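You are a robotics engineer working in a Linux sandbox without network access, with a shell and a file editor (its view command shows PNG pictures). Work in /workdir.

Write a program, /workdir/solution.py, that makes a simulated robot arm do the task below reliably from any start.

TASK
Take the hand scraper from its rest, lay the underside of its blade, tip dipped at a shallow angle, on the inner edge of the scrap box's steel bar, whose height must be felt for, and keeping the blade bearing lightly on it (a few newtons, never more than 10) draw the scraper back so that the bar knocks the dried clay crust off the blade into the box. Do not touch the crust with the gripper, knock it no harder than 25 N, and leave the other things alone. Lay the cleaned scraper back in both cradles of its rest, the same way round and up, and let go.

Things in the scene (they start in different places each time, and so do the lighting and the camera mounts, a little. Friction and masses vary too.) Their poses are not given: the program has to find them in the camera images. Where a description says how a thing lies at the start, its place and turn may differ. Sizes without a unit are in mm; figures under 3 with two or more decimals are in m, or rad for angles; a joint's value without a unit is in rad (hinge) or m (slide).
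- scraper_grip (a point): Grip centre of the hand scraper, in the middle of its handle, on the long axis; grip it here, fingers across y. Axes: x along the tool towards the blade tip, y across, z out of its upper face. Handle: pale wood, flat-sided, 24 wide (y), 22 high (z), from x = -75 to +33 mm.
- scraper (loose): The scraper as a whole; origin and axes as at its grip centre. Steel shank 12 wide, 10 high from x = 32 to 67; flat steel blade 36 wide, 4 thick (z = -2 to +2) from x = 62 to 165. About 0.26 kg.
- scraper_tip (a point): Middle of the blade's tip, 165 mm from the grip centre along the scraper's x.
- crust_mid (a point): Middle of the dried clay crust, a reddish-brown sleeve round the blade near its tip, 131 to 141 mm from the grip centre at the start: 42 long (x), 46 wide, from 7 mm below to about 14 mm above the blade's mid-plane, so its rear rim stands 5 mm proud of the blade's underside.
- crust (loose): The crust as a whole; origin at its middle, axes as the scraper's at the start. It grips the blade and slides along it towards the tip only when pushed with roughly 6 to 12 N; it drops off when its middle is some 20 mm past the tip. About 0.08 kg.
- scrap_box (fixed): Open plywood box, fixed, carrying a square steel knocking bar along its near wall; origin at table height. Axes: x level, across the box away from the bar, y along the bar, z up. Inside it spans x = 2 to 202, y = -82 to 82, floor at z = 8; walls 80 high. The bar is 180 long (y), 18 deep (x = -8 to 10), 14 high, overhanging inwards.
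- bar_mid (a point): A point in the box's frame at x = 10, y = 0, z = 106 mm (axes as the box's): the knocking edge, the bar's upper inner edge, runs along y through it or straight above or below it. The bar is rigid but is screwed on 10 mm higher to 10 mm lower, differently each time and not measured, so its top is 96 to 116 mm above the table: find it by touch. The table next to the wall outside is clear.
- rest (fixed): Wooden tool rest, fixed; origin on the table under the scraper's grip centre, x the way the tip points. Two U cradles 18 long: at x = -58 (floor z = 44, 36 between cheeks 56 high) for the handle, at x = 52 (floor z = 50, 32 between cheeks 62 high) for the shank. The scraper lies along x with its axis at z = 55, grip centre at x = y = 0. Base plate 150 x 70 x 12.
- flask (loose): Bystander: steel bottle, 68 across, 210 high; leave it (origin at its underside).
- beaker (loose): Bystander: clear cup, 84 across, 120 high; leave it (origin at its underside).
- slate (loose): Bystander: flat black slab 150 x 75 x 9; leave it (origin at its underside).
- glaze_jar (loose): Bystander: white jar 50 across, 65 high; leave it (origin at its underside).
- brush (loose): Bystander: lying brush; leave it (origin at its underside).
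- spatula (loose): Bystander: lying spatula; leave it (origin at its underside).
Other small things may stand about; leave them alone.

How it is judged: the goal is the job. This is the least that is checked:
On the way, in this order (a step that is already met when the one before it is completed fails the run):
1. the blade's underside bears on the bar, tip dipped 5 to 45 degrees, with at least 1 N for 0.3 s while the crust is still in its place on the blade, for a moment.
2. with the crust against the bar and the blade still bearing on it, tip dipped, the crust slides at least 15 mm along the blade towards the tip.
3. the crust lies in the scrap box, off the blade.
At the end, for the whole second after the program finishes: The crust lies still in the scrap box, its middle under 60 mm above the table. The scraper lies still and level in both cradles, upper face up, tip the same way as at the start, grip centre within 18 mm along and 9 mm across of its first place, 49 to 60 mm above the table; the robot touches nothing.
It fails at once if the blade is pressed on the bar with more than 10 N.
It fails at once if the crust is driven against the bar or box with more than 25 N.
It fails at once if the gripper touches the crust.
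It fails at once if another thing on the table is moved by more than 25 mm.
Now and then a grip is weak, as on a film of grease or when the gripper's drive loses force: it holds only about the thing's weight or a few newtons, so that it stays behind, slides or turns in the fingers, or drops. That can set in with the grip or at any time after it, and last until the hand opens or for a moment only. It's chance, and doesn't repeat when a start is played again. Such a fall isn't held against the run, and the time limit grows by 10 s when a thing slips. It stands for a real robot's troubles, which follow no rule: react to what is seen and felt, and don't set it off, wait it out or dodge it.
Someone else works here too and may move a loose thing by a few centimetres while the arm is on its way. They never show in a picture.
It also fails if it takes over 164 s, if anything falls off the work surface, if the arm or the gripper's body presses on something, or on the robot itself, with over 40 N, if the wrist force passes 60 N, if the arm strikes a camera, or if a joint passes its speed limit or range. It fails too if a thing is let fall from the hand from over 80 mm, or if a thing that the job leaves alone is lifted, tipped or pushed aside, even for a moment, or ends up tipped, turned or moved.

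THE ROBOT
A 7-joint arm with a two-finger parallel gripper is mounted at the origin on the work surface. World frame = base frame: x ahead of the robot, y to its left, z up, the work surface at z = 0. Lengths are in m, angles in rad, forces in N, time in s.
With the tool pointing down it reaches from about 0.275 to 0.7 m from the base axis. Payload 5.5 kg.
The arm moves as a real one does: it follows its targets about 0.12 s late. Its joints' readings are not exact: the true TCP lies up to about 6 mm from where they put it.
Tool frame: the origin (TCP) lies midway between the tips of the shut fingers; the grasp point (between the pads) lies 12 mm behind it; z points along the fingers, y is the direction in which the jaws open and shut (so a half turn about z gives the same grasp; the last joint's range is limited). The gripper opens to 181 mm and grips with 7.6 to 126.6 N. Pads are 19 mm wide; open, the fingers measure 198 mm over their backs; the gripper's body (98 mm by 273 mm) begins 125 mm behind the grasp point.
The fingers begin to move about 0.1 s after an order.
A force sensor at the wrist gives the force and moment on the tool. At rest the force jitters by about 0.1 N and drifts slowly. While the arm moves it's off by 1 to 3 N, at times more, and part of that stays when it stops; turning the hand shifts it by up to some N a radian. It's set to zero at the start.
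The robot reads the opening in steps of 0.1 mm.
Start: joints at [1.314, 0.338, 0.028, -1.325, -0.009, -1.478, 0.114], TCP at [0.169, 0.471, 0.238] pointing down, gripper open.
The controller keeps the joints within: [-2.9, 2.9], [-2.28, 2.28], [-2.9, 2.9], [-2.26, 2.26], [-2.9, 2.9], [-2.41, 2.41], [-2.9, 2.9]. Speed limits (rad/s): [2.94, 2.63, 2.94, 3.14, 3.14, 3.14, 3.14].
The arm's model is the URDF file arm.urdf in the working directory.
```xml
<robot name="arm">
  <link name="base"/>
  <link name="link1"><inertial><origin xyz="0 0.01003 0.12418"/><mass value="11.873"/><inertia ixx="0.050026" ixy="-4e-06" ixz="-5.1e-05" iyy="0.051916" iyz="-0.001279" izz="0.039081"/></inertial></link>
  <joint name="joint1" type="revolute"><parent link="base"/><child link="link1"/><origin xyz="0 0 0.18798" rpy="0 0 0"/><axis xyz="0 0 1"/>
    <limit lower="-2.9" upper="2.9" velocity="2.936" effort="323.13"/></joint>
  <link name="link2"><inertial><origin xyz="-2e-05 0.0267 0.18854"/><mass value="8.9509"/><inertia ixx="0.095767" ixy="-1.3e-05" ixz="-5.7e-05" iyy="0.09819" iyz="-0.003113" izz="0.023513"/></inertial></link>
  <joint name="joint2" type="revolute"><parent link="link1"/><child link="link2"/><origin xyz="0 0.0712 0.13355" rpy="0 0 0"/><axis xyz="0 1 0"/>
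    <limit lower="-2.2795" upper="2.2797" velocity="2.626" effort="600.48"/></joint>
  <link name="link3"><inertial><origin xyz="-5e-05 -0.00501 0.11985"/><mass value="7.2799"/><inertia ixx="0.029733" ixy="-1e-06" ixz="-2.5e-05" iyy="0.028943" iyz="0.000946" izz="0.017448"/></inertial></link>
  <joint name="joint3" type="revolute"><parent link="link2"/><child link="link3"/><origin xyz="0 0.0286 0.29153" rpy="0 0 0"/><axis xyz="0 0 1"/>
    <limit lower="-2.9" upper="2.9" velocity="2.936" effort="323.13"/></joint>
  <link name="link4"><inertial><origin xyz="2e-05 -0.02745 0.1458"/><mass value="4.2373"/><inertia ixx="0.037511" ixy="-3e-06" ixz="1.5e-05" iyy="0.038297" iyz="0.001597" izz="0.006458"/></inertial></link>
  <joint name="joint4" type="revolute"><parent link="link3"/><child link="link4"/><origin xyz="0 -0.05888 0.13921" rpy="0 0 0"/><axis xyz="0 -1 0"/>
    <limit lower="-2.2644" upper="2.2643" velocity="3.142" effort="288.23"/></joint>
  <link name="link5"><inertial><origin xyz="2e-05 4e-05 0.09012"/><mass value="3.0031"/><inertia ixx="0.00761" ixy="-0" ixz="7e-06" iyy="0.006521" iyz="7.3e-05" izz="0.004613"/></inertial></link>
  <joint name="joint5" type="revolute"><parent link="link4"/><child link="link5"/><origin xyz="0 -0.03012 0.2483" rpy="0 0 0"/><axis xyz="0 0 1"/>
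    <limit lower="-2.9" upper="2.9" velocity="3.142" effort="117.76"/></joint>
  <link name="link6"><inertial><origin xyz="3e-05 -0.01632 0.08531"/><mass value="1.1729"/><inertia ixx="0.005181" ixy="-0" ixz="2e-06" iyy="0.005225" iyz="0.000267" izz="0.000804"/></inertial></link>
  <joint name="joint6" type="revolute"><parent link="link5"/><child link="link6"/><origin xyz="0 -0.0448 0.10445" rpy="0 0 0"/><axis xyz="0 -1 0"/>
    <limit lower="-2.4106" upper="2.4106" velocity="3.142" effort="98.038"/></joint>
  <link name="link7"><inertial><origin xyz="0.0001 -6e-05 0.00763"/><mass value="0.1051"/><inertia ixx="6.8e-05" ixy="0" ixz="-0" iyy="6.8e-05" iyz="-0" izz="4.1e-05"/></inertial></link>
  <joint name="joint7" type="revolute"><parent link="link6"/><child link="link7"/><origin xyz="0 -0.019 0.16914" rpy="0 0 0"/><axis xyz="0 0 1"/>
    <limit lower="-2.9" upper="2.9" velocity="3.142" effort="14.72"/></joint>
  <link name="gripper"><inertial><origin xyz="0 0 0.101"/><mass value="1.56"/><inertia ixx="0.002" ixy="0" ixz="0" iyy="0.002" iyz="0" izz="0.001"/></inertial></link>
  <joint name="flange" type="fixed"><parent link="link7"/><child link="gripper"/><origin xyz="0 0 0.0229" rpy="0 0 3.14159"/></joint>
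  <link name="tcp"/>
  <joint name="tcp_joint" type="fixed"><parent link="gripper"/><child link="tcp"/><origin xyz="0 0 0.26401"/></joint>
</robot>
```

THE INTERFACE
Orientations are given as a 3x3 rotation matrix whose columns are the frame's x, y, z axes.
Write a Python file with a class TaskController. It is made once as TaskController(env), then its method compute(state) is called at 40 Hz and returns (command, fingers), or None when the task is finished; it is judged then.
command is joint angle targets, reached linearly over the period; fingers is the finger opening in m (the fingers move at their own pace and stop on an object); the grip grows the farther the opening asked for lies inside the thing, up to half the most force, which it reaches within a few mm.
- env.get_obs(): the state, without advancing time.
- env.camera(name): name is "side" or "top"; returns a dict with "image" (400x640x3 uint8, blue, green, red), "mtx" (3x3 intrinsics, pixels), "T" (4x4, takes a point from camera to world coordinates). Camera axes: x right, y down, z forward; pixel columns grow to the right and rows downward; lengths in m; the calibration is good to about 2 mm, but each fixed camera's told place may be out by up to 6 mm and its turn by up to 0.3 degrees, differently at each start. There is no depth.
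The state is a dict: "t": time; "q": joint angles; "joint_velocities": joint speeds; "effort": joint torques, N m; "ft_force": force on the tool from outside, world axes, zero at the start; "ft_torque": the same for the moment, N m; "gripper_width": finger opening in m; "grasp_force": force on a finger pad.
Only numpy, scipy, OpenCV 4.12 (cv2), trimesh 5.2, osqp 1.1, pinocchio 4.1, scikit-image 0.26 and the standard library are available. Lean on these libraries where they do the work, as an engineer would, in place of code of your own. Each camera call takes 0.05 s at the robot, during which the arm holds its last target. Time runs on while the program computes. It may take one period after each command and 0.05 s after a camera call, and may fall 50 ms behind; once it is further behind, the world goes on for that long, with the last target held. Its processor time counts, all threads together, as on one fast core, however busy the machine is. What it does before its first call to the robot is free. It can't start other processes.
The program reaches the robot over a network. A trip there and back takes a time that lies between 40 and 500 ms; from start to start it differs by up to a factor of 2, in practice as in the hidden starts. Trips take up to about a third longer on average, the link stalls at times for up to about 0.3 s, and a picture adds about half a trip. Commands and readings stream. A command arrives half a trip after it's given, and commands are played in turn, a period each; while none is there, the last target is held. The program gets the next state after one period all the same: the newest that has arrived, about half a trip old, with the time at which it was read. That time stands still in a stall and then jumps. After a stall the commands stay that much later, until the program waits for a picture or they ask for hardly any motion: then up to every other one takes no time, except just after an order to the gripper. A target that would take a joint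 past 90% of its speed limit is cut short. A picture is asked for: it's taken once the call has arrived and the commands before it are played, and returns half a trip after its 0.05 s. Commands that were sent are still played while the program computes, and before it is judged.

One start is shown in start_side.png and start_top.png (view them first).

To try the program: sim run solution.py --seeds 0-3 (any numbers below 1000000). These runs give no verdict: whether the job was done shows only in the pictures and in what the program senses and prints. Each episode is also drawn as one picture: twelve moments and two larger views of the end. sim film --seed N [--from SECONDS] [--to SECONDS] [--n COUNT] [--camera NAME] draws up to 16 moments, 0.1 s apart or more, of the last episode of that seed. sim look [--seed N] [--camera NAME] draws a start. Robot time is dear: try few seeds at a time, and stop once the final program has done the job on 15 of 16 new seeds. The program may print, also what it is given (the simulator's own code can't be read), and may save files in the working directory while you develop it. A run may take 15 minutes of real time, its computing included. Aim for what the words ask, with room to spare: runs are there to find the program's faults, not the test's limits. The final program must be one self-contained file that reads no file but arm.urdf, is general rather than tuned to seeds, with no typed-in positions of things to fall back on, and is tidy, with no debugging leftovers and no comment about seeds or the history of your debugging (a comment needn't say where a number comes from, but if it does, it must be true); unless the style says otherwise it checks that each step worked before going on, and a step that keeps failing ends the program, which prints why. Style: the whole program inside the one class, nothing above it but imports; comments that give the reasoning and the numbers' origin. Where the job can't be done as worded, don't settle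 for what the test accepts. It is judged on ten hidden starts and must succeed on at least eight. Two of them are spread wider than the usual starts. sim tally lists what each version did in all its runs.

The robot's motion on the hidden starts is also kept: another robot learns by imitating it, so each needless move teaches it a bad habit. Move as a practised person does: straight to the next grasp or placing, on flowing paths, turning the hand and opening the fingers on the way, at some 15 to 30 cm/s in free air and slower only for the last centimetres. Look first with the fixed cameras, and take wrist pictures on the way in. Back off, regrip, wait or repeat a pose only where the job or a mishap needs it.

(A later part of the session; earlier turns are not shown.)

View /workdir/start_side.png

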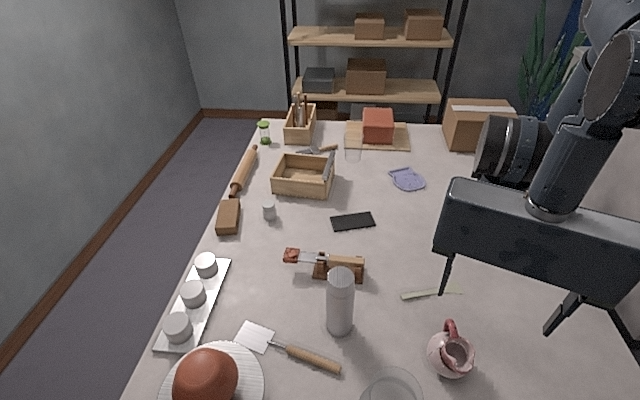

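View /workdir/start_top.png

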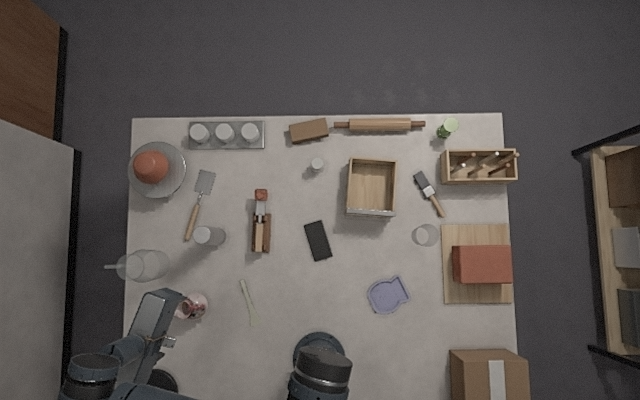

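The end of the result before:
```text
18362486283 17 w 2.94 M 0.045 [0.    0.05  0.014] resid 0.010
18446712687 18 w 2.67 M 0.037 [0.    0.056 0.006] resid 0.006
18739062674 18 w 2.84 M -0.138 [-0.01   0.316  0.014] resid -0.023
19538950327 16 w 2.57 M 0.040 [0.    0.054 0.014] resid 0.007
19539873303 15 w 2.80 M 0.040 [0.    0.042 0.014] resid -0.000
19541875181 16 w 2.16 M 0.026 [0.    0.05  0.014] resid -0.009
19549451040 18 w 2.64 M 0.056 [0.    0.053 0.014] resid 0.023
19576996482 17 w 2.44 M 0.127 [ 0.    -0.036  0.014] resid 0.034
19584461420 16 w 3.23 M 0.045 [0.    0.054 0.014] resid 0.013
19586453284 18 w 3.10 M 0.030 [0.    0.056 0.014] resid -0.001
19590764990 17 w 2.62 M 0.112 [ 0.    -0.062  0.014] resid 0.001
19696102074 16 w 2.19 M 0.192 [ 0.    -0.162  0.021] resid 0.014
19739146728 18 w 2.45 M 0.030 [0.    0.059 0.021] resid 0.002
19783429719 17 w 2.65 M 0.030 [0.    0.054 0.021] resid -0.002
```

```bash
cd /workdir && ls && sed -n 1,430p solution.py
```

```bash
cd /workdir && cat dev.py inj.sh ed.py st.py; ls inj.json
```

```text
a1.py
a2.py
arm.urdf
data
dev.py
ed.py
exp1.py
exp2.py
inj.sh
logs
o1.txt
o2.txt
off.py
off2.py
off3.py
off4.py
out.txt
pics
plot.py
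probe.py
prof.py
rv.py
solution.py
st.py
start_side.png
start_top.png
sv.py
util.py
v1.py
v2.py
v3.py
v4.py
vis.py
import contextlib
import itertools

import cv2
import numpy as np
import pinocchio as pin
from scipy.ndimage import convolve1d
from scipy.optimize import least_squares


class TaskController:
    """Knocks the clay crust off a hand scraper on the scrap box's bar and puts the scraper back.

    The job is a generator (`job`) that sets `target` (the TCP pose) and `opening`, and yields once a
    period. Three measured facts shape it:
    - An order shows in the readings only 0.6 to 1 s later, and the blade on the bar is as stiff as
      7 N/mm, so feedback alone cannot keep the force under 10 N. The grip is therefore eased until it
      acts as a friction clutch: at about 5 N the scraper pivots between the pads. The pivot is counted.
    - A joint that reverses sticks for up to 8 mrad, some 4 mm at the blade. The search for the bar is
      shaped so that shoulder and elbow keep their direction into the stroke.
    - Cameras and joint readings together can put the hand 9 mm off sideways, more than the cradle's
      6 mm of play, so the closing fingers measure where the handle really is.
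    """

    DT = 0.025
    FAST = 0.25             # m/s in free air
    CARRY = 0.168           # TCP height at which the tip would clear the slate even if it swung down
    HANDLE = 0.024          # the handle's width
    OPEN = 0.060            # 18 mm either side of the handle
    TIP = 0.165             # grip centre to tip
    RIM = 0.021             # the crust's middle to its rear rim

    # Pad forces. The pads were measured to hold about 0.011 N m about the jaw axis per newton, and the
    # crusted scraper's weight exerts 0.175 N m.
    FIRM = 63.0             # the most the gripper gives
    CLUTCH = 32.0           # pivots at (0.35 + 0.175) N m / 0.1 m, about 5 N on the bar
    SEATING = 20.0          # still holds the scraper level, but lets whatever it is set on turn it
    GRIP_RATE = 35e3        # N per m of opening asked for inside the handle (measured)

    DIP = np.radians(15)    # the search and the pivot take 3 to 6 degrees off this
    BEARING = 4.5           # N wanted between blade and bar
    FEEL_FROM, FEEL_TO = 0.125, 0.082   # the bar's 96 to 116 mm, widened for arm error and sag in the grip
    # Somewhat less than half the angle for which each joint was seen to stick when it reverses.
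    SLACK = np.array([2.5, 3.0, 3.0, 3.5, 2.5, 2.5, 2.0]) * 1e-3

    # Shapes are lists of blocks: material, drawing order, then x, y and z ranges in mm. Sizes are from
    # the task; the thickness of the walls and cheeks is judged from the pictures.
    REST = [("dark", 0, -75, 75, -35, 35, 0, 12),
            ("dark", 1, -67, -49, -24, 24, 12, 44), ("dark", 1, 43, 61, -22, 22, 12, 50),
            ("dark", 2, -67, -49, 18, 24, 44, 56), ("dark", 2, -67, -49, -24, -18, 44, 56),
            ("dark", 2, 43, 61, 16, 22, 50, 62), ("dark", 2, 43, 61, -22, -16, 50, 62)]
    BOX = [("ply", 0, 2, 202, -82, 82, 0, 8), ("ply", 1, 202, 210, -90, 90, 0, 80),
           ("ply", 1, -6, 2, -90, 90, 0, 92), ("ply", 1, 2, 202, 82, 90, 0, 80),
           ("ply", 1, 2, 202, -90, -82, 0, 80), ("steel", 2, -8, 10, -90, 90, 92, 106)]
    # In the tool frame. The pictures show the gripper's body as a housing about 62 mm thick with a
    # narrow bracket on one side; the last block is the fingers, opened to OPEN.
    HAND = [("housing", 0, -34, 34, -137, 137, -264, -137), ("bracket", 0, -80, 0, -25, 25, -230, -125),
            ("fingers", 0, -14, 14, -45, 45, -137, 0)]
    # Rough colours of the materials in the first two channels of a picture's "tint".
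    TINT = {"dark": (0.55, 0.6), "pale": (0.4, 0.33), "steel": (-0.05, 0.0),
            "clay": (0.65, 0.95), "ply": (0.42, 0.25)}
    CORNERS = np.array(list(itertools.product((0, 1), repeat=3)))
    FACES = np.array([[0, 1, 3, 2], [4, 6, 7, 5], [0, 4, 5, 1], [2, 3, 7, 6], [0, 2, 6, 4], [1, 5, 7, 3]])

    class Failed(Exception):
        """The job cannot go on."""

    class Mishap(Exception):
        """The scraper is not in the hand as it should be: set it down, look, and take it again."""

    def __init__(self, env):
        cv2.setNumThreads(1)
        self.env = env
        self.model = pin.buildModelFromUrdf("arm.urdf")
        self.data = self.model.createData()
        self.tcp = self.model.getFrameId("tcp")
        self.readings = []
        self.friction = np.zeros(7)
        self.lead = np.zeros(7)
        self.opening = self.OPEN
        self.camera_shift = {"top": np.zeros(2), "side": np.zeros(2)}
        self.script = self.job()

    def compute(self, state):
        if not self.readings:
            self.q = np.array(state["q"])
            self.start = self.target = self.fk(self.q)
        if not self.readings or state["t"] > self.now["t"]:    # a stalled link repeats its last state
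            self.now = dict(state, pose=self.fk(state["q"]))
            self.readings.append(self.now)
        try:
            next(self.script)
        except StopIteration:
            return None
        except self.Failed as why:
            print("Stopped:", why)
            return None
        return self.servo(), self.opening

    # ------------------------------------------------------------------ the job

    def job(self):
        self.survey()
        self.seat = scraper = self.rest @ self.at(z=0.055)
        for attempt in range(5):
            self.support = None     # what the scraper is over: None, "bar" or "seat"
            self.carried = None     # once it is lifted: the wrist's Fz and `sag` with it in the hand
            try:
                scraper = yield from self.pick(scraper)
                if attempt == 0:
                    self.seat = scraper
                if self.crust:
                    yield from self.scrape()
                # The blade's shoulder starts 1 mm ahead of the front cheeks and the handle 10 mm behind
                # them. Aim between, and further forward after a second grasp, which is less well known.
                yield from self.put_back(0.004 if attempt == 0 else 0.006)
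                if attempt == 0:
                    break
            except self.Mishap as what:
                print(f"Mishap at {self.now['t']:.1f} s: {what}")
                yield from self.set_down()
            scraper = yield from self.look_again()
            if not self.crust and self.seated(scraper):
                break
        else:
            raise self.Failed("the scraper was not cleaned and put back in five attempts")
        print("Done." if self.crust_in_box() else "Done by feel; the crust cannot be seen in the box.")

    def pick(self, scraper):
        """Grip the scraper and lift it just clear. Returns its pose as corrected by touch."""
        self.plan(scraper)
        grasp = self.hand(scraper)
        low = max(0, 0.018 - grasp[2, 3])       # only after a mishap: the slate or the rest's plate may be under a finger
        self.opening = self.OPEN
        yield from self.glide(self.cross([(self.above(grasp, 0.10), self.FAST), (self.above(grasp, 0.025 + low), 0.2),
                                          (self.above(grasp, low), 0.07)], 0.16))
        if low:
            yield from self.feel_down(grasp[2, 3])
            self.hold[2] -= self.target[2, 3] - grasp[2, 3]
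        for _ in range(3):
            scraper, empty = yield from self.close_on(scraper)
            try:
                # Forwards as well as up, lest the blade's shoulder catch on the cheeks. Slowly, so that
                # a weak grip is noticed while the scraper can still be lowered into the same place.
                self.check_grip()
                yield from self.glide([(self.hand(scraper @ self.at(0.004, 0, 0.005)), 0.02),
                                       (self.hand(scraper @ self.at(0.005, 0, 0.014)), 0.03)], self.check_grip)
                yield from self.until(lambda: self.arrived(0.004))
                self.check_grip()
                if empty - self.recent("ft_force")[2] < 1.6:    # it weighs 3.3 N, 2.5 N when clean
                    raise self.Mishap("the scraper stayed behind")
            except self.Mishap as what:
                print(f"Gripping again at {self.now['t']:.1f} s: {what}")
                self.squeeze(self.SEATING)
                yield from self.glide([(self.hand(scraper @ self.at(0.003)), 0.03)])
                yield from self.let_go()
                yield from self.glide([(self.hand(scraper), 0.05)])
                continue
            self.snug = self.now["gripper_width"] + 0.0003
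            self.carried = self.recent("ft_force")[2], self.sag(5)
            return scraper
        raise self.Failed("the scraper could not be lifted in three tries")

    def feel_down(self, z):
        """Lower the open hand to height z, or to just above whatever it meets first."""
        yield from self.until(lambda: self.arrived(0.003))
        free = self.recent("ft_force")[2]
        for self.target in self.route([(self.above(self.target, z - self.target[2, 3]), 0.0015)]):
            yield       # the bare arm is as stiff as 20 N/mm, hence 1.5 mm/s
            if self.now["ft_force"][2] > free + 3:
                yield from self.glide([(self.above(self.now["pose"], 0.0015), 0.02)])
                return

    def close_on(self, scraper):
        """Close the fingers, centring the hand on the handle. Returns its pose and the empty hand's Fz."""
        first = len(self.readings)
        # Stopping short of the handle's width keeps a finger from jamming it against a cheek. The width
        # at which a pad first touches tells how far off it is, and the wrist moment on which side.
        for stop in (0.030, 0.027):
            yield from self.close_to(stop)
            yield from self.until(lambda: self.recent("gripper_width", 5) < stop + 0.0007)
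            closing = [r for r in self.readings[first:] if r["gripper_width"] < self.OPEN - 0.002]
            if not closing:
                raise self.Mishap("the fingers are blocked")
            touch = next((i for i, r in enumerate(closing) if r["grasp_force"] > 0.005), len(closing))
            force, moment = (np.median([r[key] for r in closing[:max(touch, 1)]], axis=0)
                             for key in ("ft_force", "ft_torque"))
            if touch == len(closing):
                break
            side = max(((r["ft_torque"] - moment) @ scraper[:3, 0] for r in closing[touch:]), key=abs)
            if abs(side) > 0.12:    # well above the moment's jitter at rest
                scraper = scraper @ self.at(y=np.sign(side) * (closing[touch]["gripper_width"] - self.HANDLE) / 2)
                yield from self.glide([(self.hand(scraper), 0.05)])
                break
        yield from self.close_to(self.HANDLE - 0.006)
        yield from self.until(lambda: self.recent("grasp_force", 5) > 0.9 * self.FIRM, 1.5)
        width = self.now["gripper_width"]
        if abs(width - 0.022) < 0.0008:     # the handle's height
            yield from self.let_go()
            raise self.Failed("the scraper has fallen on its side, and this hand cannot turn it over")
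        if not self.HANDLE - 0.0012 < width < self.HANDLE + 0.003:
            raise self.Mishap(f"the fingers closed to {width * 1000:.1f} mm, which is not the handle's width")
        self.snug = width + 0.0003      # the pads give about 0.3 mm under the full grip
        jam = (self.recent("ft_force") - force) @ scraper[:3, 1]
        if abs(jam) > 10:               # more than the scraper's friction: it is pressed against a cheek
            scraper = scraper @ self.at(y=np.sign(jam) * 0.005)
            yield from self.glide([(self.hand(scraper), 0.05)])
        return scraper, force[2]

    def feel_for_bar(self, x):
        """Lower the blade, its point x over the bar's edge, until it touches.

        Returns the height and dip last asked for and the wrist force just before the touch.
        """
        height, dip = self.FEEL_FROM, self.DIP
        ready = self.hand(self.on_bar(x, height, dip))

        def watch():
            over_bar = self.distance(self.now["pose"], ready) < 0.05
            self.support = "bar" if over_bar else None
            self.check_grip()
            self.check_level()
            # Eased gradually, and in time for a blade that hangs lower than thought.
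            self.squeeze(np.interp(self.distance(self.target, ready), [0.01, 0.12], [self.CLUTCH, self.FIRM]))

        yield from self.glide(self.cross([(self.above(ready, 0.04), self.FAST), (ready, 0.12)], self.CARRY), watch)
        seen = None
        while height > self.FEEL_TO:
            # 4 mm/s sinks about 3 mm, 2 degrees of pivot, before the touch is known. Flattening the blade
            # meanwhile takes the wrist (0.45 m up) back 0.7 mm per mm, the way it will go in the stroke.
            height -= 0.004 * self.DT
            dip -= 0.004 * self.DT * 0.7 / 0.45
            self.target = self.hand(self.on_bar(x, height, dip))
            yield
            watch()
            if seen is None and self.arrived(0.008):
                seen = len(self.readings)
            if seen is not None and len(self.readings) > seen + 4:
                # The sensor's zero wanders, so it is taken from the second before the last few readings;
                # but it was never seen more than 1.3 N from its value at the lift.
                zero = np.median([r["ft_force"] for r in self.readings[-46:-6]], axis=0)
                zero[2] = min(zero[2], self.carried[0] + 1.3)
                if self.recent("ft_force", 5)[2] - zero[2] > 1.5:
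                    return height, dip, zero
        self.support = None
        raise self.Mishap("the blade did not meet the bar")

    def scrape(self):
        """Lay the blade on the bar and draw it back along its own length until the crust is off."""
        rim = self.crust - self.RIM
        x = rim - 0.017         # about midway between the shank's end and the crust
        height, dip, zero = yield from self.feel_for_bar(x)
        bar = self.edge_on_blade()[1]
        speed, sinking, met, resisted, bore = 0.0, 0.004, None, [], self.now["t"]
        while x < self.TIP + 0.05:
            # Whatever the hand has sunk beyond the touch has turned the scraper in the pads.
            sunk = bar - 0.0004 - height
            if sunk > 0 and x < self.TIP:
                turn = sunk / (x - self.hold[0])
                self.hold[1] += turn
                dip, height = dip - turn, height + sunk
            along, _, bearing = (self.recent("ft_force", 3) - zero) @ self.on_bar(x, height, dip)[:3, :3]
            resistance = along - 0.7 * bearing      # less the blade's friction (measured: 0.4 to 0.7)
            where = self.edge_on_blade()[0]
            if met is None and resistance > 3.5:    # the crust needs 6 N at least
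                met = where
            if met is not None:
                resisted.append(resistance)
                if resistance < 0.4 * np.median(resisted) and where - met > self.TIP - rim - 0.008:
                    break
            self.check_grip()
            if bearing > 2.6:       # the scraper's own weight gives under 2 N; more needs a grip that holds
                bore = self.now["t"]
            elif self.now["t"] - bore > 2.2:
                self.support = "bar" if where < self.TIP - 0.005 else None
                raise self.Mishap("the grip does not hold the blade down")
            # Draw at 12 mm/s, slower if the blade bears too little. Always sink a little, which keeps the
            # clutch loaded, until the tip nears the edge.
            speed += np.clip(np.interp(bearing, [1, 2.6], [0.004, 0.012]) - speed, -0.025 * self.DT, 0.025 * self.DT)
            wanted = np.clip(0.0004 + 0.0003 * (self.BEARING - bearing), -0.0005, 0.0015) * (x < self.TIP - 0.007)
            sinking += (wanted - sinking) * self.DT / 0.15
            x, height = x + speed * self.DT, height - sinking * self.DT
            # The same force on a longer lever needs a tighter clutch: 6 N more per cm.
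            self.squeeze(min(self.CLUTCH + 600 * max(0, x - self.hold[0] - 0.1), self.FIRM - 1))
            self.target = self.hand(self.on_bar(x, height, dip))
            yield
        else:
            self.support = None
            raise self.Mishap("the crust was not felt to come off")
        self.crust = None
        self.squeeze(self.FIRM)
        # The resistance was measured to last 2.4 +- 1 mm longer than the crust's way to the tip. If it
        # lasted longer still, the handle has slid forward in the pads by that much.
        slid = where - met - (self.TIP - rim) - 0.0024
        if slid > 0.004:
            self.hold[0] -= slid

    def put_back(self, forward):
        """Lower the scraper into both cradles, `forward` of its first place, and let go."""
        # 3 mm high, because the handle creeps down the pads by up to that much and the arm is stiff.
        seat = self.hand(self.seat @ self.at(forward, 0, 0.003))
        self.support = None

        def watch():
            up = self.now["pose"][2, 3] - seat[2, 3]
            if self.distance(self.now["pose"], seat) < 0.02 and up < 0.025:
                self.support = "seat"
            else:
                self.check_grip()
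                if self.distance(self.now["pose"], seat) < 0.02 and self.recent("ft_force")[2] > self.carried[0] + 7:
                    raise self.Mishap("the scraper touched down too high")
            self.squeeze(np.interp(self.distance(self.target, seat), [0.005, 0.12], [self.SEATING, self.FIRM]))

        down = [(self.above(seat, 0.09), self.FAST), (self.above(seat, 0.02), 0.15), (seat, 0.03)]
        yield from self.glide(self.cross(down, self.CARRY), watch)
        yield from self.until(lambda: watch() or self.arrived(0.004))
        if self.support != "seat" or self.recent("grasp_force") < 0.5 * self.SEATING:
            raise self.Mishap("the scraper did not reach the cradles in the hand")
        yield from self.let_go()
        yield from self.glide([(self.above(seat, 0.09), 0.2)])

    # ------------------------------------------------------------------ mishaps

    def check_grip(self):
        # A failing drive left 5 N; the brief dips of a handle settling in the pads stayed above 17 N.
        if max(r["grasp_force"] for r in self.readings[-3:]) < 10:
            raise self.Mishap("the grip has lost its force")

    def check_level(self):
        # Grease does not show in the pad force, but a scraper that has swung down has lost most of its
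        # 0.175 N m. The median of 0.6 s rides out the jolts of travel.
        if self.recent("ft_force", 9)[2] < self.carried[0] + 1.5 and self.sag(25) < self.carried[1] - 0.09:
            self.support = None
            raise self.Mishap("the scraper has swung down in the fingers")

    def sag(self, n):
        """Median over n readings of the tip-down wrist moment, less what tilting the hand explains."""
        # 0.265 kg m: first moment of hand and scraper along the tool axis, fitted to the readings.
        return np.median([(np.cross(0.265 * r["pose"][:3, 2], [0, 0, -9.81]) - r["ft_torque"]) @ r["pose"][:3, 1]
                          for r in self.readings[-n:]])

    def set_down(self):
        """Give the scraper a support, if it is still between the fingers, and open the hand."""
        def watch():
            if self.recent("grasp_force", 5) < 0.5:
                raise self.Mishap("the scraper has dropped")
            # A greasy grip needs all its force for as long as the scraper hangs free.
            self.squeeze(force if self.distance(self.target, legs[-1][0]) < 0.21 and self.target[2, 3] < 0.185 else self.FIRM)

        if self.carried and self.support != "seat":
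            legs = self.support == "bar" and self.lean_on_bar()
            force, legs = (self.CLUTCH, legs) if legs else (self.SEATING, self.lay_on_table())
            with contextlib.suppress(self.Mishap):
                watch()
                yield from self.glide(legs, watch)
                yield from self.until(lambda: self.arrived(0.004))
        yield from self.let_go()

    def lean_on_bar(self):
        """Legs that leave the blade on the bar and lower the handle's end to the table, if there is room."""
        grip = self.local(self.box, (self.target @ self.at(z=-self.hold[2]))[:3, 3])
        radius = -0.008 - grip[0]       # from the bar's outer edge
        lowest = np.arcsin(0.097 / (radius + self.hold[0] + 0.075))     # the handle's lower corner is 9 mm down
        options = []
        for lean in np.radians([0, -10, -20, -30]):
            legs = [(self.box @ self.at(-0.008 - radius * np.cos(a), grip[1], 0.108 - radius * np.sin(a), pitch=lean)
                     @ self.at(z=-self.hold[2], roll=np.pi), 0.07) for a in np.linspace(0, lowest, 4)]
            options.append((self.strain(legs[-1][0]), -lean, legs))
        legs = min(options)[2]
        return legs if self.clearance(legs[-1][0]) > 0.005 else None

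    def lay_on_table(self):
        """Legs that stand a hanging scraper's tip on a clear place and swing the handle back and down."""
        place = self.clear_place()
        # The arc's centre drifts back 30 mm, since a dragged tip slides where a pushed one would jam.
        arc = [(place @ self.at(self.TIP * (1 - np.cos(a)) + 0.02 * a, 0, max(self.TIP * np.sin(a) - 0.003, 0.009),
                                roll=np.pi), 0.09) for a in np.linspace(np.pi / 2, 0, 8)]
        return self.cross([(self.above(arc[0][0], 0.08), self.FAST)] + arc, 0.25)

    def look_again(self):
        """Take the arm out of the cameras' way and find the scraper."""
        self.heading = self.yaw(self.target)
        yield from self.glide(self.cross([(self.start, self.FAST)], self.start[2, 3]))
        return self.find_scraper()

    def seated(self, scraper):
        """Whether it lies between the cheeks, with the blade's shoulder and the handle clear of the front cradle."""
        x, y, z = self.local(self.rest, scraper[:3, 3])
        return -0.002 < x < 0.011 and abs(y) < 0.007 and abs(z - 0.055) < 0.002 and scraper[:3, 0] @ self.rest[:3, 0] > 0.999

    # ------------------------------------------------------------------ planning

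    def hand(self, scraper, hold=None):
        """TCP pose for a scraper pose. A hold is (place along the handle, lean to the tip, finger depth)."""
        along, lean, depth = self.hold if hold is None else hold
        return scraper @ self.at(along, pitch=lean) @ self.at(z=-depth, roll=np.pi)

    def on_bar(self, x, height, dip, offset=None):
        """Scraper pose with the point x of its underside on the knocking edge, were that at `height`."""
        offset = self.offset if offset is None else offset
        return self.box @ self.at(0.010, offset, height, pitch=dip) @ self.at(-x, 0, 0.002)

    def edge_on_blade(self):
        """From the joint readings: the blade's x over the knocking edge, and its underside's height there."""
        T = np.linalg.inv(self.box) @ self.now["pose"] @ np.linalg.inv(self.hand(np.eye(4))) @ self.at(z=-0.002)
        x = (0.010 - T[0, 3]) / T[0, 0]
        return x, T[2, 3] + x * T[2, 0]

    def plan(self, scraper):
        """Choose the hold, and the place along the bar, that keep clear of the flask and within reach.

        The flask is taller than the underside of the gripper's long housing is high at the grasp. Where
        it stands close, the hand leans about the jaw axis and, if need be, moves along the handle.
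        """
        pitch = -np.arcsin(scraper[2, 0])
        # The extremes of the work at the bar: highest, lowest, and the end of the stroke.
        stroke = [(0.1, self.FEEL_FROM, self.DIP), (0.11, 0.092, self.DIP - 0.05), (0.175, 0.092, self.DIP - 0.05)]
        holds = itertools.product((0, 0.008, 0.017, -0.012, -0.024), np.radians(np.arange(-39, 37, 3)))
        best = np.inf, None, 0
        for awkward, along, lean in sorted(((a / 0.008) ** 2 + (b / 0.2) ** 2, a, b) for a, b in holds):
            if awkward >= best[0]:
                break
            # Pads that end near the handle's lower edge hold it unsteadily, so the tips go 10 mm past
            # it, but stay 6 mm (the arm's error) off the table.
            hold = (along, lean, min(0.021, scraper[2, 3] - 0.006 - 0.01 * abs(np.sin(lean + pitch))))
            pivoted = np.add(hold, (0, 0.05, 0))    # as it will be after the stroke
            cost = awkward + self.strain(self.hand(scraper, hold)) + self.strain(self.hand(self.seat, pivoted))
            # Leaning back brings the wrist close to the base, where `reach` is too rough: ask the model.
            if cost >= best[0] or lean + pitch < -0.1 and self.ik(self.hand(scraper, hold), self.q, 25)[3] < -2.2:
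                continue
```

```text
import sys,pickle,time,os,json,numpy as np,importlib.util
sp=importlib.util.spec_from_file_location('sol','/workdir/solution.py');sol=importlib.util.module_from_spec(sp);sp.loader.exec_module(sol)
np.set_printoptions(precision=3,suppress=True,linewidth=200)
INJ=json.load(open('/workdir/inj.json')) if os.path.exists('/workdir/inj.json') else None
class TaskController(sol.TaskController):
    def __init__(s,env):
        s.log=[];s.pics=[];s.k=0;s.inj=0;s.extra=[];super().__init__(env)
    def picture(s,n):
        v=super().picture(n);s.pics.append((n,s.now['t'],{k:v[k].copy() for k in('image','mtx','T')},s.target.copy()));return v
    def find_scraper(s):
        import pinocchio as pin
        try: T=super().find_scraper()
        finally: pickle.dump(dict(pics=s.pics[:2]+s.pics[-2:],crust=s.crust,heading=s.heading,shift=s.camera_shift),open('/workdir/logs/f%d.pkl'%(time.time_ns()//1000%10**11),'wb'))
        s.extra.append(T);print('found',T[:3,3],np.degrees(pin.rpy.matrixToRpy(T[:3,:3].copy())),'in rest',s.local(s.rest,T[:3,3]),'crust',s.crust);return T
    def plan(s,S):
        super().plan(S);print('hold',s.hold,'offset',s.offset,'clear %.3f'%s.clearance(s.hand(S)),end=' | ')
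    def stack(s):
        g=s.script;o=[]
        while g is not None and hasattr(g,'gi_code'): o.append(g.gi_code.co_name);g=g.gi_yieldfrom
        return o
    def compute(s,st):
        raw=st
        if INJ and s.inj and INJ['grease'] and s.inj<3 and st['grasp_force']>.3: st=dict(st,grasp_force=max(st['grasp_force'],32.))
        try: r=super().compute(st)
        except Exception:
            import traceback;print(traceback.format_exc());r=None
        o=s.stack()
        if INJ and r is not None:
            if s.inj==0 and INJ['stage'] in o and (INJ.get('not') not in o):
                s.k+=1
                if s.k*.025>INJ['after']: s.inj=1;s.k=0;print('INJECT',st['t'])
            if s.inj==1:
                s.k+=1
                if s.k*.025>INJ['dur'] or r[1]>.03: s.inj=2;s.k=0
                else: r=(r[0],max(r[1],s.snug-INJ['force']/35e3))
            elif s.inj==2:
                s.k+=1
                if s.k>40: s.inj=3
        s.log.append(dict(raw,tag='.'.join(x[:5] for x in o[-2:]),stack=o,cmd=s.target.copy(),act=s.now['pose'],w=s.opening,qc=s.q,hold=np.array(getattr(s,'hold',[0,0,0]))))
        if r is None:
            V={k:getattr(s,k,None) for k in('rest','box','obstacles','crust','hold','offset','seat','extra','camera_shift')}
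            name='%d'%(time.time_ns()//1000%10**11)
            pickle.dump(dict(log=s.log,pics=s.pics,**V),open('/workdir/logs/r%s.pkl'%name,'wb'))
            print('LOG',name)
        return r
inj () 
{ 
    echo "{\"stage\":\"$2\",\"not\":\"$3\",\"after\":$4,\"dur\":$5,\"force\":$6,\"grease\":$7}" > inj.json;
    sim run dev.py --seeds $1-$1;
    rm inj.json
}
s=open('solution.py').read()
def rep(a,b):
    global s
    assert s.count(a)>=1,a
    s=s.replace(a,b)
def between(a,b,new):
    global s
    i=s.index(a);j=s.index(b,i);s=s[:i]+new+s[j:]
def save(): open('solution.py','w').write(s)
from rv import *
import solution
from sv import scr
from util import grid,crop
c=solution.TaskController(None);ims=[]
for n in sys.argv[1:]:
    D=get(n);L=D['log'];c.box=D['box'];c.offset=D['offset']
    S=[x for x in L if x['stack'][-1:]==['scrape']];o=[]
    for x in (S[0],S[-1]):
        c.hold=x['hold'];c.now={'pose':x['act']};T=x['act']@np.linalg.inv(c.hand(np.eye(4)));o+=[*(1e3*np.array(c.edge_on_blade())),np.degrees(-np.arcsin(T[2,0]))]
    t,Y,k=scr(n);P=[x for x in L if 'put_back' in x['stack']];cl=[x for x in L if 'pick' in x['stack']]
    c.obstacles=D['obstacles']
    print(n,'touch x,h,dip / end',np.round(o,1),'N %.1f..%.1f ax %.1f'%(Y[k+15:,2].min(),Y[k:,2].max(),Y[:,0].max()),'Fseat %.1f Fpick %.1f'%tuple(max(np.linalg.norm(x['ft_force']) for x in Z) for Z in(P,cl)),'shift %.1f'%(1e3*c.local(D['rest'],D['seat'][:3,3])[1]),'room %.3f'%min(c.clearance(x['act']) for x in L[::4]),'mingrip %.0f'%min(x['grasp_force'] for x in L if 'scrape' in x['stack']))
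    v=D['pics'][-1][2];u=c.project(v,(D['box']@[.08,0,0,1])[:3]);ims.append(crop(v['image'],*u,90,90,3))
cv2.imwrite('pics/z.png',grid(ims,8))
ls: cannot access 'inj.json': No such file or directory
```

```bash
cd /workdir && sed -n '430,900p' solution.py
```

```bash
cd /workdir && sim tally; awk 'length>120{print FILENAME": "FNR": "length}' solution.py
```

```text
                continue
            for y in (0, 0.025, -0.025, 0.045, -0.045):
                at_bar = sum(self.strain(self.hand(self.on_bar(*p, y), hold)) for p in stroke) if self.crust else 0
                best = min(best, (cost + at_bar + (y / 0.04) ** 2, hold, y))
        _, hold, self.offset = best
        # The housing's block is 3 mm oversize, so that much overlap is still worth a try.
        if hold is None or self.clearance(self.hand(scraper, hold)) < -0.003:
            raise self.Failed("there is no room for the gripper at the scraper's handle")
        self.hold = np.array(hold)

    def clearance(self, T):
        """Distance from the gripper at T to the nearest obstacle point; negative inside."""
        bounds, points = self.bounds(self.HAND), self.local(T, self.obstacles)[:, None]
        outside = np.maximum(bounds[..., 0] - points, points - bounds[..., 1])
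        return np.min(np.linalg.norm(np.maximum(outside, 0), axis=2) + np.minimum(outside.max(2), 0))

    @staticmethod
    def reach(T):
        """Distance from shoulder to wrist: 0.784 m with the elbow straight, 0.34 m at its other limit."""
        # From the URDF: the wrist is 0.456 m behind the TCP and 0.053 m beside the arm's plane, and the
        # shoulder 0.3215 m up.
        wrist = T[:3, 3] - 0.456 * T[:3, 2]
        return np.sqrt(max(0, wrist[0] ** 2 + wrist[1] ** 2 - 0.053 ** 2) + (wrist[2] - 0.3215) ** 2)

    def strain(self, T):
        """Cost of a TCP pose: nothing unless the elbow is nearly straight or folded, or an obstacle near."""
        reach = self.reach(T)
        return ((max(0, reach - 0.74) / 0.012) ** 3 + (max(0, reach - 0.775) / 0.001) ** 3
                + (max(0, 0.41 - reach) / 0.015) ** 3 + (max(0, 0.03 - self.clearance(T)) / 0.007) ** 4)

    def above(self, T, height):
        """The pose raised by `height`, giving up as much lean as that would put out of reach."""
        raised = self.at(z=height) @ T
        options = [raised @ self.at(pitch=a) for a in np.arange(0, 0.4, 0.02)]
        return next((pose for pose in options if self.reach(pose) <= max(0.755, self.reach(T))), raised)

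    def cross(self, legs, height):
        """Prefix the legs with a crossing at `height`, or higher if the flask is in the way."""
        ends = self.target, legs[0][0]
        if self.distance(*ends) < 0.03:
            return legs
        options = []
        for rise in (0, 0.04, 0.08, 0.12):
            a, b = (self.above(T, max(0, height + rise - T[2, 3])) for T in ends)
            # Bow outwards where the straight way would fold the elbow too far.
            middle = self.at(*(b - a)[:3, 3] / 2) @ a
            middle[:3, :3] = a[:3, :3] @ pin.exp3(pin.log3(a[:3, :3].T @ b[:3, :3]) / 2)
            while self.reach(middle) < min(0.43, self.reach(a), self.reach(b)):
                middle[:2, 3] *= 1.02
            way = [(T, self.FAST) for T in (a, middle, b)] + legs
            room = [self.clearance(T) for T in self.route(way)[::3]]
            if min(room) > min(0.03, room[0], room[-1]) - 0.003:
                return way
            options.append((min(room), -rise, way))
        return max(options)[2]

    # ------------------------------------------------------------------ motion

    @staticmethod
    def at(x=0.0, y=0.0, z=0.0, yaw=0.0, pitch=0.0, roll=0.0):
        return pin.SE3(pin.rpy.rpyToMatrix(roll, pitch, yaw), np.array([x, y, z], float)).homogeneous

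    @staticmethod
    def local(T, points):
        return (points - T[:3, 3]) @ T[:3, :3]

    @staticmethod
    def yaw(T):
        return np.arctan2(T[1, 0], T[0, 0])

    @staticmethod
    def distance(a, b):
        """Level distance between two poses."""
        return np.linalg.norm(a[:2, 3] - b[:2, 3])

    def fk(self, q):
        pin.framesForwardKinematics(self.model, self.data, np.asarray(q))
        return self.data.oMf[self.tcp].homogeneous

    def ik(self, T, q, iterations):
        """Joint angles for a TCP pose, by damped least squares with the redundant third joint held."""
        low, high = self.model.lowerPositionLimit + 0.03, self.model.upperPositionLimit - 0.03
        high[3] = -0.15     # the elbow must not pass through straight
        for _ in range(iterations):
            now = self.fk(q)
            error = np.r_[T[:3, 3] - now[:3, 3], pin.log3(T[:3, :3] @ now[:3, :3].T)]
            J = pin.computeFrameJacobian(self.model, self.data, q, self.tcp, pin.LOCAL_WORLD_ALIGNED)
            J[:, 2] = 0
            J[3:], error[3:] = 0.3 * J[3:], 0.3 * error[3:]     # at full stretch, give up lean before place
            step = J.T @ np.linalg.solve(J @ J.T + 1e-4 * np.eye(6), error)
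            q = np.clip(q + step / max(1, np.abs(step).max() / 0.2), low, high)
        return q

    def servo(self):
        """This period's joint targets: towards `target`, at no more than 60 % of any speed limit."""
        step = self.ik(self.target, self.q, 3) - self.q
        step /= max(1, np.max(np.abs(step) / (0.6 * self.model.velocityLimit * self.DT)))
        self.q = self.q + step
        # A reversing joint is led through its friction; the lead fades as the joint's own controller
        # takes over, which was seen to need about 0.2 s.
        friction = np.clip(self.friction + 6 * step, -self.SLACK, self.SLACK)
        self.lead = self.lead * np.exp(-self.DT / 0.2) + friction - self.friction
        self.friction = friction
        return self.q + self.lead

    def route(self, legs):
        """One pose a period along legs of (pose, speed); smoothing over 0.5 s rounds corners and ends."""
        start = self.target
        knots, times = [np.r_[start[:3, 3], 0, 0, 0]], [0.0]
        for T, speed in legs:
            knots.append(np.r_[T[:3, 3], pin.log3(T[:3, :3] @ start[:3, :3].T)])
            change = knots[-1] - knots[-2]
            length = max(np.linalg.norm(change[:3]), 0.3 * np.linalg.norm(change[3:]), 1e-6)  # a radian as 0.3 m
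            times.append(times[-1] + length / speed)
        t = np.arange(-0.225, times[-1] + 0.25, self.DT)
        path = np.transpose([np.interp(t, times, k) for k in np.transpose(knots)])
        window = np.hanning(21)
        path = convolve1d(path, window / window.sum(), axis=0, mode="nearest")
        return [pin.SE3(pin.exp3(p[3:]) @ start[:3, :3], p[:3]).homogeneous for p in path]

    def glide(self, legs, watch=lambda: None):
        path = self.route(legs)
        for i, self.target in enumerate(path):
            yield
            try:
                watch()
            except self.Mishap:
                # Brake along the path over 0.3 s instead of stopping dead.
                for ahead in np.cumsum(np.linspace(1, 0, 12)).round().astype(int):
                    self.target = path[min(i + ahead, len(path) - 1)]
                    yield
                raise

    def until(self, done, timeout=2.5):
        """Hold still until the readings, which lag, show `done`; returns whether they did."""
        for _ in range(int(timeout / self.DT)):
            if done():
                return True
            yield
        return False

    def arrived(self, within):
        return np.linalg.norm(self.now["pose"][:3, 3] - self.target[:3, 3]) < within

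    def recent(self, key, n=4):
        return np.median([r[key] for r in self.readings[-n:]], axis=0)

    def squeeze(self, force):
        """Ask for a pad force; `snug` is the opening at which the pads just touch the handle."""
        self.opening = self.snug - force / self.GRIP_RATE - (0.004 if force >= self.FIRM else 0)

    def close_to(self, width):
        while self.opening > width:     # 50 mm/s places the first touch to within 0.6 mm
            self.opening = max(width, self.opening - 0.05 * self.DT)
            yield

    def let_go(self):
        self.opening = self.OPEN
        if not (yield from self.until(lambda: self.now["gripper_width"] > self.OPEN - 0.015)):
            raise self.Failed("the fingers do not open")

    # ------------------------------------------------------------------ seeing

    def survey(self):
        """Find the rest with the scraper on it, the box and the flask in the first two pictures."""
        views = top, side = self.picture("top"), self.picture("side")
        things = [("scraper on its rest", 0.04, [0.136], lambda p: self.REST + self.scraper_parts(p[3], (0, 0, 0.055))),
                  ("scrap box", 0.08, [], lambda p: self.BOX)]
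        found, apart = [], []
        for name, z, extra, parts in things:
            def shape(p):
                return parts(p), self.at(p[0], p[1], yaw=p[2])
            # Both must point away from the robot, or the job would be out of its reach.
            guess, score = self.search(top, "tint", parts(np.r_[0, 0, 0, extra]), z, np.arange(-78, 79, 6))
            if score < 0.5:     # the true place scored 0.7 to 0.9
                raise self.Failed(f"the {name} is not to be seen")
            guess = np.r_[guess, extra]
            steps = np.array([0.001, 0.001, 0.01, 0.001])[:len(guess)]
            from_top, _ = self.fit([top], shape, guess, steps)
            from_side, quality = self.fit([side], shape, from_top, steps)
            if quality > 0.5 and np.linalg.norm((from_side - from_top)[:2]) < 0.03:     # else it is hidden
                apart.append((from_side - from_top)[:2])
                from_top[2:] += 0.3 * (from_side - from_top)[2:]
            found.append(from_top)
        # Each camera's told pose is off, which shifts all it sees alike: meet between the two, trusting
        # the side camera less along its line of sight, which is y.
        apart = np.mean(apart, axis=0) if apart else np.zeros(2)
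        self.camera_shift = {"top": apart * (0.5, 0.35), "side": -apart * (0.5, 0.65)}
        for name, view in zip(("top", "side"), views):
            view["T"][:2, 3] += self.camera_shift[name]
        self.rest, self.box = (self.at(*(p[:2] + self.camera_shift["top"]), yaw=p[2]) for p in found)
        self.crust = np.clip(found[0][3], 0.131, 0.141)     # its middle's x on the scraper; None once it is off

        a, z = (v.ravel() for v in np.meshgrid(np.linspace(0, 2 * np.pi, 24, endpoint=False), np.linspace(0.07, 0.21, 8)))
        flask = np.c_[self.find_flask(views) + 0.034 * np.c_[np.cos(a), np.sin(a)], z]
        rim = self.corners(self.BOX[1:], self.box)[:, [1, 7]]
        self.obstacles = np.r_[flask, np.linspace(rim[:, 0], rim[:, 1], 10).reshape(-1, 3)]

        # The scene with the scraper painted out, against which to find it should it slip.
        self.scene = dict(top=top, side=side)
        for view in views:
            tool, rest = (self.draw(view, parts, self.rest, (0, 0), view["grey"].shape[::-1])[2::4, 2::4]
                          for parts in (self.scraper_parts(self.crust, (0, 0, 0.055)), self.REST))
            tool, rest = cv2.dilate(tool, np.ones((3, 3))) > 0, rest > 0
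            view["tint"][tool] = np.outer(rest[tool], np.median(view["tint"][rest & ~tool], axis=0))

    def find_scraper(self):
        """Pose of the scraper wherever it has come to lie; also updates the crust's place on it."""
        views = top, _ = [dict(self.picture(name), behind=self.scene[name]["tint"]) for name in ("top", "side")]
        new = np.clip(np.linalg.norm((top["tint"] - top["behind"])[..., :2], axis=2) / 0.1 - 1, 0, 1)
        if not self.crust:      # the loose crust is new too, but no part of the scraper
            for view in views:
                clay = view["tint"][..., 1] > np.maximum(view["behind"][..., 1] + 0.25, 0.55)
                clay = cv2.dilate(np.uint8(clay), np.ones((5, 5))) > 0
                view["behind"] = np.where(clay[..., None], view["tint"], view["behind"])
                if view is top:
                    new[clay] = 0
        top["new"] = top["tint"] * np.float32(new[..., None])
        (x, y, yaw), _ = self.search(top, "new", self.scraper_parts(self.crust), 0.04, np.arange(-180, 180, 6))

        def shape(p):
            return self.scraper_parts(self.crust and p[5]), self.at(*p[:5])

        # The search gives the line of sight to the handle's middle (x = -21 mm) and roughly the heading;
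        # without the crust, either end may be the tip. Try heights and slopes along that line, refine
        # the best few, and with them the place in the rest.
        eye, seen = top["T"][:3, 3], (self.at(x, y, 0.04, yaw) @ (-0.021, 0, 0, 1))[:3]
        starts = []
        for z, pitch, end in itertools.product(np.arange(0.012, 0.11, 0.018), np.arange(-0.75, 0.8, 0.15),
                                               [0] if self.crust else [0, np.pi]):
            middle = eye + (seen - eye) * (eye[2] - z) / (eye[2] - seen[2])
            grip = (self.at(*middle, yaw + end, pitch) @ (0.021, 0, 0, 1))[:3]
            starts.append(np.r_[grip, yaw + end, pitch, self.crust or 0])
        starts = sorted((p for p in starts if self.may_lie(*shape(p))), key=lambda p: -self.explained(views, shape, p))
        in_rest = np.r_[(self.rest @ (0.004, 0, 0.055, 1))[:3], self.yaw(self.rest), 0, self.crust or 0]
        steps = np.array([0.001, 0.001, 0.001, 0.01, 0.01, 0.001])
        fits = [self.fit(views, shape, p, 2 * steps)[0] for p in starts[:3] + [in_rest]]
        p, quality = self.fit(views, shape, max(fits, key=lambda p: self.explained(views, shape, p)), steps)
        if quality < 0.6 or not self.may_lie(*shape(p)):    # true fits explained 0.8 and more
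            raise self.Failed("the scraper is not to be found")
        self.crust = self.crust and np.clip(p[5], 0.131, self.TIP + 0.015)
        if np.linalg.norm(p[:3] - in_rest[:3]) < 0.016 and np.cos(p[3] - in_rest[3]) * np.cos(p[4]) > np.cos(0.2):
            return self.find_in_rest(top)
        if np.cos(p[3] - self.heading) < -0.2:
            raise self.Failed("the scraper has toppled over and lies on its back")
        if p[2] < 0.017 and abs(p[4]) < 0.1:    # on the table, where it tips forward onto crust or tip
            p[2], p[4] = 0.0125, 0.035 if self.crust else 0.065
        return self.at(*p[:5])

    def find_in_rest(self, top):
        """The scraper's pose in its rest. Fitting both together cancels the camera's errors."""
        def shape(p):
            return self.REST + self.scraper_parts(self.crust, (p[3], p[4], 0.055)), self.at(p[0], p[1], yaw=p[2])

        p, _ = self.fit([dict(top, behind=None)], shape, np.r_[self.rest[:2, 3], self.yaw(self.rest), 0.004, 0],
                        np.array([0.001, 0.001, 0.01, 0.001, 0.001]))
        return self.rest @ self.at(p[3], p[4], 0.055)

    def may_lie(self, parts, T):
        """A thing at rest is neither in the table nor wholly above the bar."""
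        return -0.008 < self.corners(parts, T)[..., 2].min() < 0.105

    def crust_in_box(self):
        top = self.picture("top")
        floor = np.mgrid[0.005:0.2:0.004, -0.08:0.08:0.004, 0.015:0.016].T[0] @ self.box[:3, :3].T + self.box[:3, 3]
        redder = self.sample(top, "tint", floor)[..., 1] - self.sample(self.scene["top"], "tint", floor)[..., 1]
        return np.sum(redder > 0.25) > 10   # in full view the crust covers about 120 of these cells

    def clear_place(self):
        """A scraper pose on a bare strip of table, for choice between rest and box, away from tall clutter."""
        scene, step = self.scene["top"], 0.005
        points = self.grid(step, 0)
        tint = self.sample(scene, "tint", points)
        edges = cv2.morphologyEx(self.sample(scene, "grey", points), cv2.MORPH_GRADIENT, np.ones((3, 3)))
        busy = np.float32((np.linalg.norm(tint[..., :2], axis=2) > 0.15) | (edges > 0.15) | (tint[..., 2] < -0.08))
        cells = np.moveaxis(np.mgrid[-46:47, -46:47], 0, -1) * step
        radius = np.linalg.norm(points, axis=2)
        outlying = np.linalg.norm(points - (self.rest + self.box)[:3, 3] / 2, axis=2)
        options = []
        for yaw in np.radians(np.arange(-45, 46, 15)):
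            xy = cells @ self.at(yaw=yaw)[:2, :2]
            strip = np.float32((xy[..., 0] > -0.09) & (xy[..., 0] < 0.22) & (np.abs(xy[..., 1]) < 0.055))
            tip = points + 0.2 * self.at(yaw=yaw)[:3, 0]
            cost = 20 * cv2.filter2D(busy, -1, strip / strip.sum()) + 2 * outlying
            cost[(radius < 0.31) | (points[..., 0] < 0.2) | (np.linalg.norm(tip, axis=2) > 0.65)] = np.inf
            for i in np.argsort(cost, axis=None)[:200:10]:
                place = self.at(*points.reshape(-1, 3)[i], yaw=yaw)
                strain = sum(self.strain(place @ self.at(x, 0, z, roll=np.pi)) for x, z in ((0, 0.007), (0.06, 0.1), (0.2, 0.16)))
                options.append((cost.flat[i] + 0.1 * abs(yaw) + 0.1 * strain, len(options), place))
        return min(options)[2]

    def picture(self, name):
        """Take a picture and add log brightness ("grey") and "tint": two colour ratios, which shadows
        hardly change, and a little brightness, all zero on the bare table whatever the light's colour."""
        view = dict(self.env.camera(name))
        view["T"] = self.at(*self.camera_shift[name]) @ view["T"]
        blue, green, red = cv2.split(np.log(cv2.GaussianBlur(np.float32(view["image"]), (0, 0), 0.6) + 10))
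        view["grey"] = green
        view["tint"] = np.dstack([red - blue, 2 * (red - green), 0.1 * green])
        view["tint"] -= np.median(self.sample(view, "tint", self.grid(0.02, 0)), axis=(0, 1))
        return view

    @staticmethod
    def grid(step, z):
        """Points at height z over all that the arm can reach in front of it."""
        axes = np.arange(0.05, 0.92, step), np.arange(-0.7, 0.7, step), [z]
        return np.stack(np.meshgrid(*axes, indexing="ij"), -1)[:, :, 0]

    def project(self, view, points):
        p = self.local(view["T"], points)
        return (p / p[..., 2:]) @ view["mtx"][:2].T

    def sample(self, view, key, points):
        return cv2.remap(view[key], np.float32(self.project(view, points)), None, cv2.INTER_LINEAR)

    @staticmethod
    def scraper_parts(crust, origin=(0, 0, 0)):
        """The scraper with its grip centre at `origin`. The lumpy crust's block is less than its full size."""
        parts = [("pale", 3, -75, 33, -12, 12, -11, 11), ("steel", 3, 33, 67, -6, 6, -5, 5),
                 ("steel", 2.5, 62, 165, -18, 18, -2, 2)]
        if crust:
            parts.append(("clay", 4, 1000 * crust - 21, 1000 * crust + 21, -22, 22, -5, 11))
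        return [(*p[:2], *(p[2:] + 1000 * np.repeat(origin, 2))) for p in parts]

    @staticmethod
    def bounds(parts):
        return np.array([p[2:] for p in parts], float).reshape(-1, 3, 2) / 1000

    def corners(self, parts, T):
        return self.bounds(parts)[:, np.arange(3), self.CORNERS] @ T[:3, :3].T + T[:3, 3]

    def search(self, view, key, parts, z, yaws):
        """Best (x, y, yaw) of a shape's coloured plan in the picture mapped onto the plane at z, and its
        score, which is 1 for a perfect match with bare table all round."""
        step = 0.005
        points = self.grid(step, z)
        tint = np.ascontiguousarray(self.sample(view, key, points)[..., :2])
        bounds = self.bounds(parts)
        middle = np.array([(bounds[:, 0].min() + bounds[:, 0].max()) / 2, 0])
        n = int((np.ptp(bounds[:, 0]) / 2 + 0.04) / step)
        cells = np.moveaxis(np.mgrid[-n:n + 1, -n:n + 1], 0, -1) * step
        found = []
        for yaw in np.radians(yaws):
            turn = self.at(yaw=yaw)[:2, :2]
            xy = cells @ turn + middle
            plan = np.zeros(cells.shape, np.float32)
            for part, b in sorted(zip(parts, bounds), key=lambda e: e[0][1]):
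                plan[((xy > b[:2, 0]) & (xy < b[:2, 1])).all(2)] = self.TINT[part[0]]
            around = cv2.dilate(np.float32(plan.any(2)), np.ones((9, 9)))
            plan = cv2.GaussianBlur(plan, (0, 0), 0.8)
            score = 2 * cv2.matchTemplate(tint, plan, cv2.TM_CCORR) / (
                cv2.matchTemplate((tint ** 2).sum(2), around, cv2.TM_CCORR) + (plan ** 2).sum())
            _, best, _, (j, i) = cv2.minMaxLoc(score)
            found.append((best, *(points[i + n, j + n, :2] - turn @ middle), yaw))
        best = max(found)
        return np.array(best[1:]), best[0]

    def draw(self, view, parts, T, origin, size):
        """A window of the picture, four times as fine, with a label for each face of the shape in sight."""
        bounds, eye = self.bounds(parts), self.local(T, view["T"][:3, 3])
        facing = np.stack([eye < bounds[..., 0], eye > bounds[..., 1]], -1).reshape(-1, 6)
        uv = (self.project(view, self.corners(parts, T)) - origin + 0.5) * 4 - 0.5
        uv = np.round(uv * 16).astype(np.int32)
        labels = np.zeros((4 * size[1], 4 * size[0]), np.uint8)
        for i in np.lexsort((-np.linalg.norm(bounds.mean(2) - eye, axis=1), [p[1] for p in parts])):
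            for f in np.flatnonzero(facing[i]):
                # The box's faces share a label, or a thin wall could be fitted onto the table beside it.
                label = 255 if parts[i][0] == "ply" else int(1 + 6 * i + f)
                cv2.fillConvexPoly(labels, uv[i, self.FACES[f]], label, shift=4)
        return labels

    def comparison(self, view, shape, guess):
        """A function giving the drawn shape less the picture around `guess`, and what there is to explain.

        Each face is painted in the mean tint it covers, so no colour or lighting need be known. The
        ground is the view's "behind" picture if it has one, and else a face like the others.
        """
        uv = self.project(view, self.corners(*shape(guess))).reshape(-1, 2)
        limit = np.array(view["grey"].shape[::-1])
        low = np.clip(uv.min(0) - 8, 0, limit - 16).astype(int)
        high = np.clip(uv.max(0) + 9, low + 16, limit).astype(int)
        size, window = tuple(high - low), np.s_[low[1]:high[1], low[0]:high[0]]
        tint = view["tint"][window]
        behind = None if view.get("behind") is None else view["behind"][window]
        near = cv2.dilate(self.draw(view, *shape(guess), low, size)[2::4, 2::4], np.ones((9, 9))) > 0
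        some = np.flatnonzero(near.repeat(4, 0).repeat(4, 1))[::5]
        fine = cv2.resize(tint, None, fx=4, fy=4).reshape(-1, 3)[some].T.astype(float)

        def residual(p):
            labels = self.draw(view, *shape(p), low, size)
            seen = labels.ravel()[some].astype(int)
            count = np.bincount(seen, minlength=256) + 1e-6
            # The fourth channel is the share of each pixel that shows what is behind.
            colours = np.float32(np.dstack([np.bincount(seen, c, 256) / count for c in fine] + [np.zeros(256)]))
            if behind is not None:
                colours[0, 0] = 0, 0, 0, 1
            drawn = cv2.resize(cv2.LUT(cv2.merge([labels] * 4), colours), size, interpolation=cv2.INTER_AREA)
            drawn = cv2.GaussianBlur(drawn, (0, 0), 0.7)[near]
            return (drawn[:, :3] + (0 if behind is None else drawn[:, 3:] * behind[near]) - tint[near]).ravel()

        return residual, (tint[near] - (tint[near].mean(0) if behind is None else behind[near])).ravel()

    def fit(self, views, shape, guess, steps):
        """Refine a shape's parameters to well under a pixel (4 mm). `steps` are their difference steps.

        Returns them with the share of the pictures' contrast that the shape explains.
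        """
        functions, contrast = zip(*(self.comparison(view, shape, guess) for view in views))

        def residual(d):
            return np.concatenate([f(guess + d * steps) for f in functions]).astype(float)

        def jacobian(d):
            return np.transpose([(residual(d + e) - residual(d - e)) / 2 for e in np.eye(len(d))])

        result = least_squares(residual, np.zeros(len(guess)), jacobian, loss="soft_l1", f_scale=0.05,
                               x_scale=10, max_nfev=12, ftol=1e-3)
        return guess + result.x * steps, 1 - np.sum(result.fun ** 2) / np.sum(np.concatenate(contrast) ** 2)

    def explained(self, views, shape, p):
        """How much of the pictures' contrast the shape accounts for; comparable between places."""
        comparisons = (self.comparison(view, shape, p) for view in views)
        return sum(np.sum(contrast ** 2) - np.sum(residual(p) ** 2) for residual, contrast in comparisons)

    def find_flask(self, views):
        """The flask is as grey as the table, so find where its outline best follows edges in both views."""
        points = self.grid(0.006, 0)[20:-20, 15:-15]
        xy = points.reshape(-1, 3)[:, :2]
        # Twelve points round the top, four on the near side of the foot, six up each flank.
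        angle = np.r_[np.linspace(-np.pi, np.pi, 12, endpoint=False), np.linspace(-1, 1, 4),
                      np.repeat([np.pi / 2, -np.pi / 2], 6)]
        height = np.r_[[0.21] * 12, [0] * 4, np.tile(np.linspace(0.02, 0.18, 6), 2)]
        total = 0
        for view in views:
            grey = cv2.GaussianBlur(view["grey"], (0, 0), 0.8)
            view["slope"] = np.dstack([cv2.Sobel(grey, -1, 1, 0), cv2.Sobel(grey, -1, 0, 1)]) / 8
            a = np.arctan2(*(view["T"][:2, 3] - xy).T[::-1])[:, None] + angle
            outline = np.dstack([xy[:, :1] + 0.034 * np.cos(a), xy[:, 1:] + 0.034 * np.sin(a), height + 0 * a])
            tangent = np.dstack([-np.sin(a), np.cos(a), 0 * a])
            tangent[:, 16:] = 0, 0, 1
            t = self.project(view, outline + 0.002 * tangent) - self.project(view, outline)
            t /= np.linalg.norm(t, axis=2, keepdims=True)
            g = self.sample(view, "slope", outline)
            across, along = np.abs(g[..., 0] * t[..., 1] - g[..., 1] * t[..., 0]), np.abs((g * t).sum(2))
            score = ((across - along) / (across + along + 0.015)).mean(1).reshape(points.shape[:2])
            total = total + cv2.dilate(score, np.ones((3, 3))) + 0.2 * score    # the views may differ by a cell
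        return xy[total.argmax()]
```

```text
version 1, probe.py: 16 runs, on seeds 0-15; peak wrist force 0 N, highest fall 0 mm, largest shift of a thing to be left alone 0 mm
version 2, exp1.py: 1 runs, on seeds 0; peak wrist force 17 N, highest fall 61 mm, largest shift of a thing to be left alone 0 mm
version 3, exp2.py: 3 runs, on seeds 1-3; peak wrist force 1 N, highest fall 0 mm, largest shift of a thing to be left alone 0 mm
version 4, dev.py: 18 runs, on seeds 0-15; peak wrist force 45 N, highest fall 64 mm, largest shift of a thing to be left alone 0 mm
version 5, dev.py: 3 runs, on seeds 11-13; peak wrist force 60 N, highest fall 59 mm, largest shift of a thing to be left alone 0 mm
version 6, dev.py: 4 runs, on seeds 4,6,10,13; peak wrist force 73 N, highest fall 117 mm, largest shift of a thing to be left alone 3 mm
version 7, dev.py: 11 runs, on seeds 14,100-107; peak wrist force 13 N, highest fall 68 mm, largest shift of a thing to be left alone 0 mm
The program as it stands hasn't run.
solution.py: 133: 122
solution.py: 348: 126
solution.py: 389: 125
solution.py: 623: 122
solution.py: 717: 130
```

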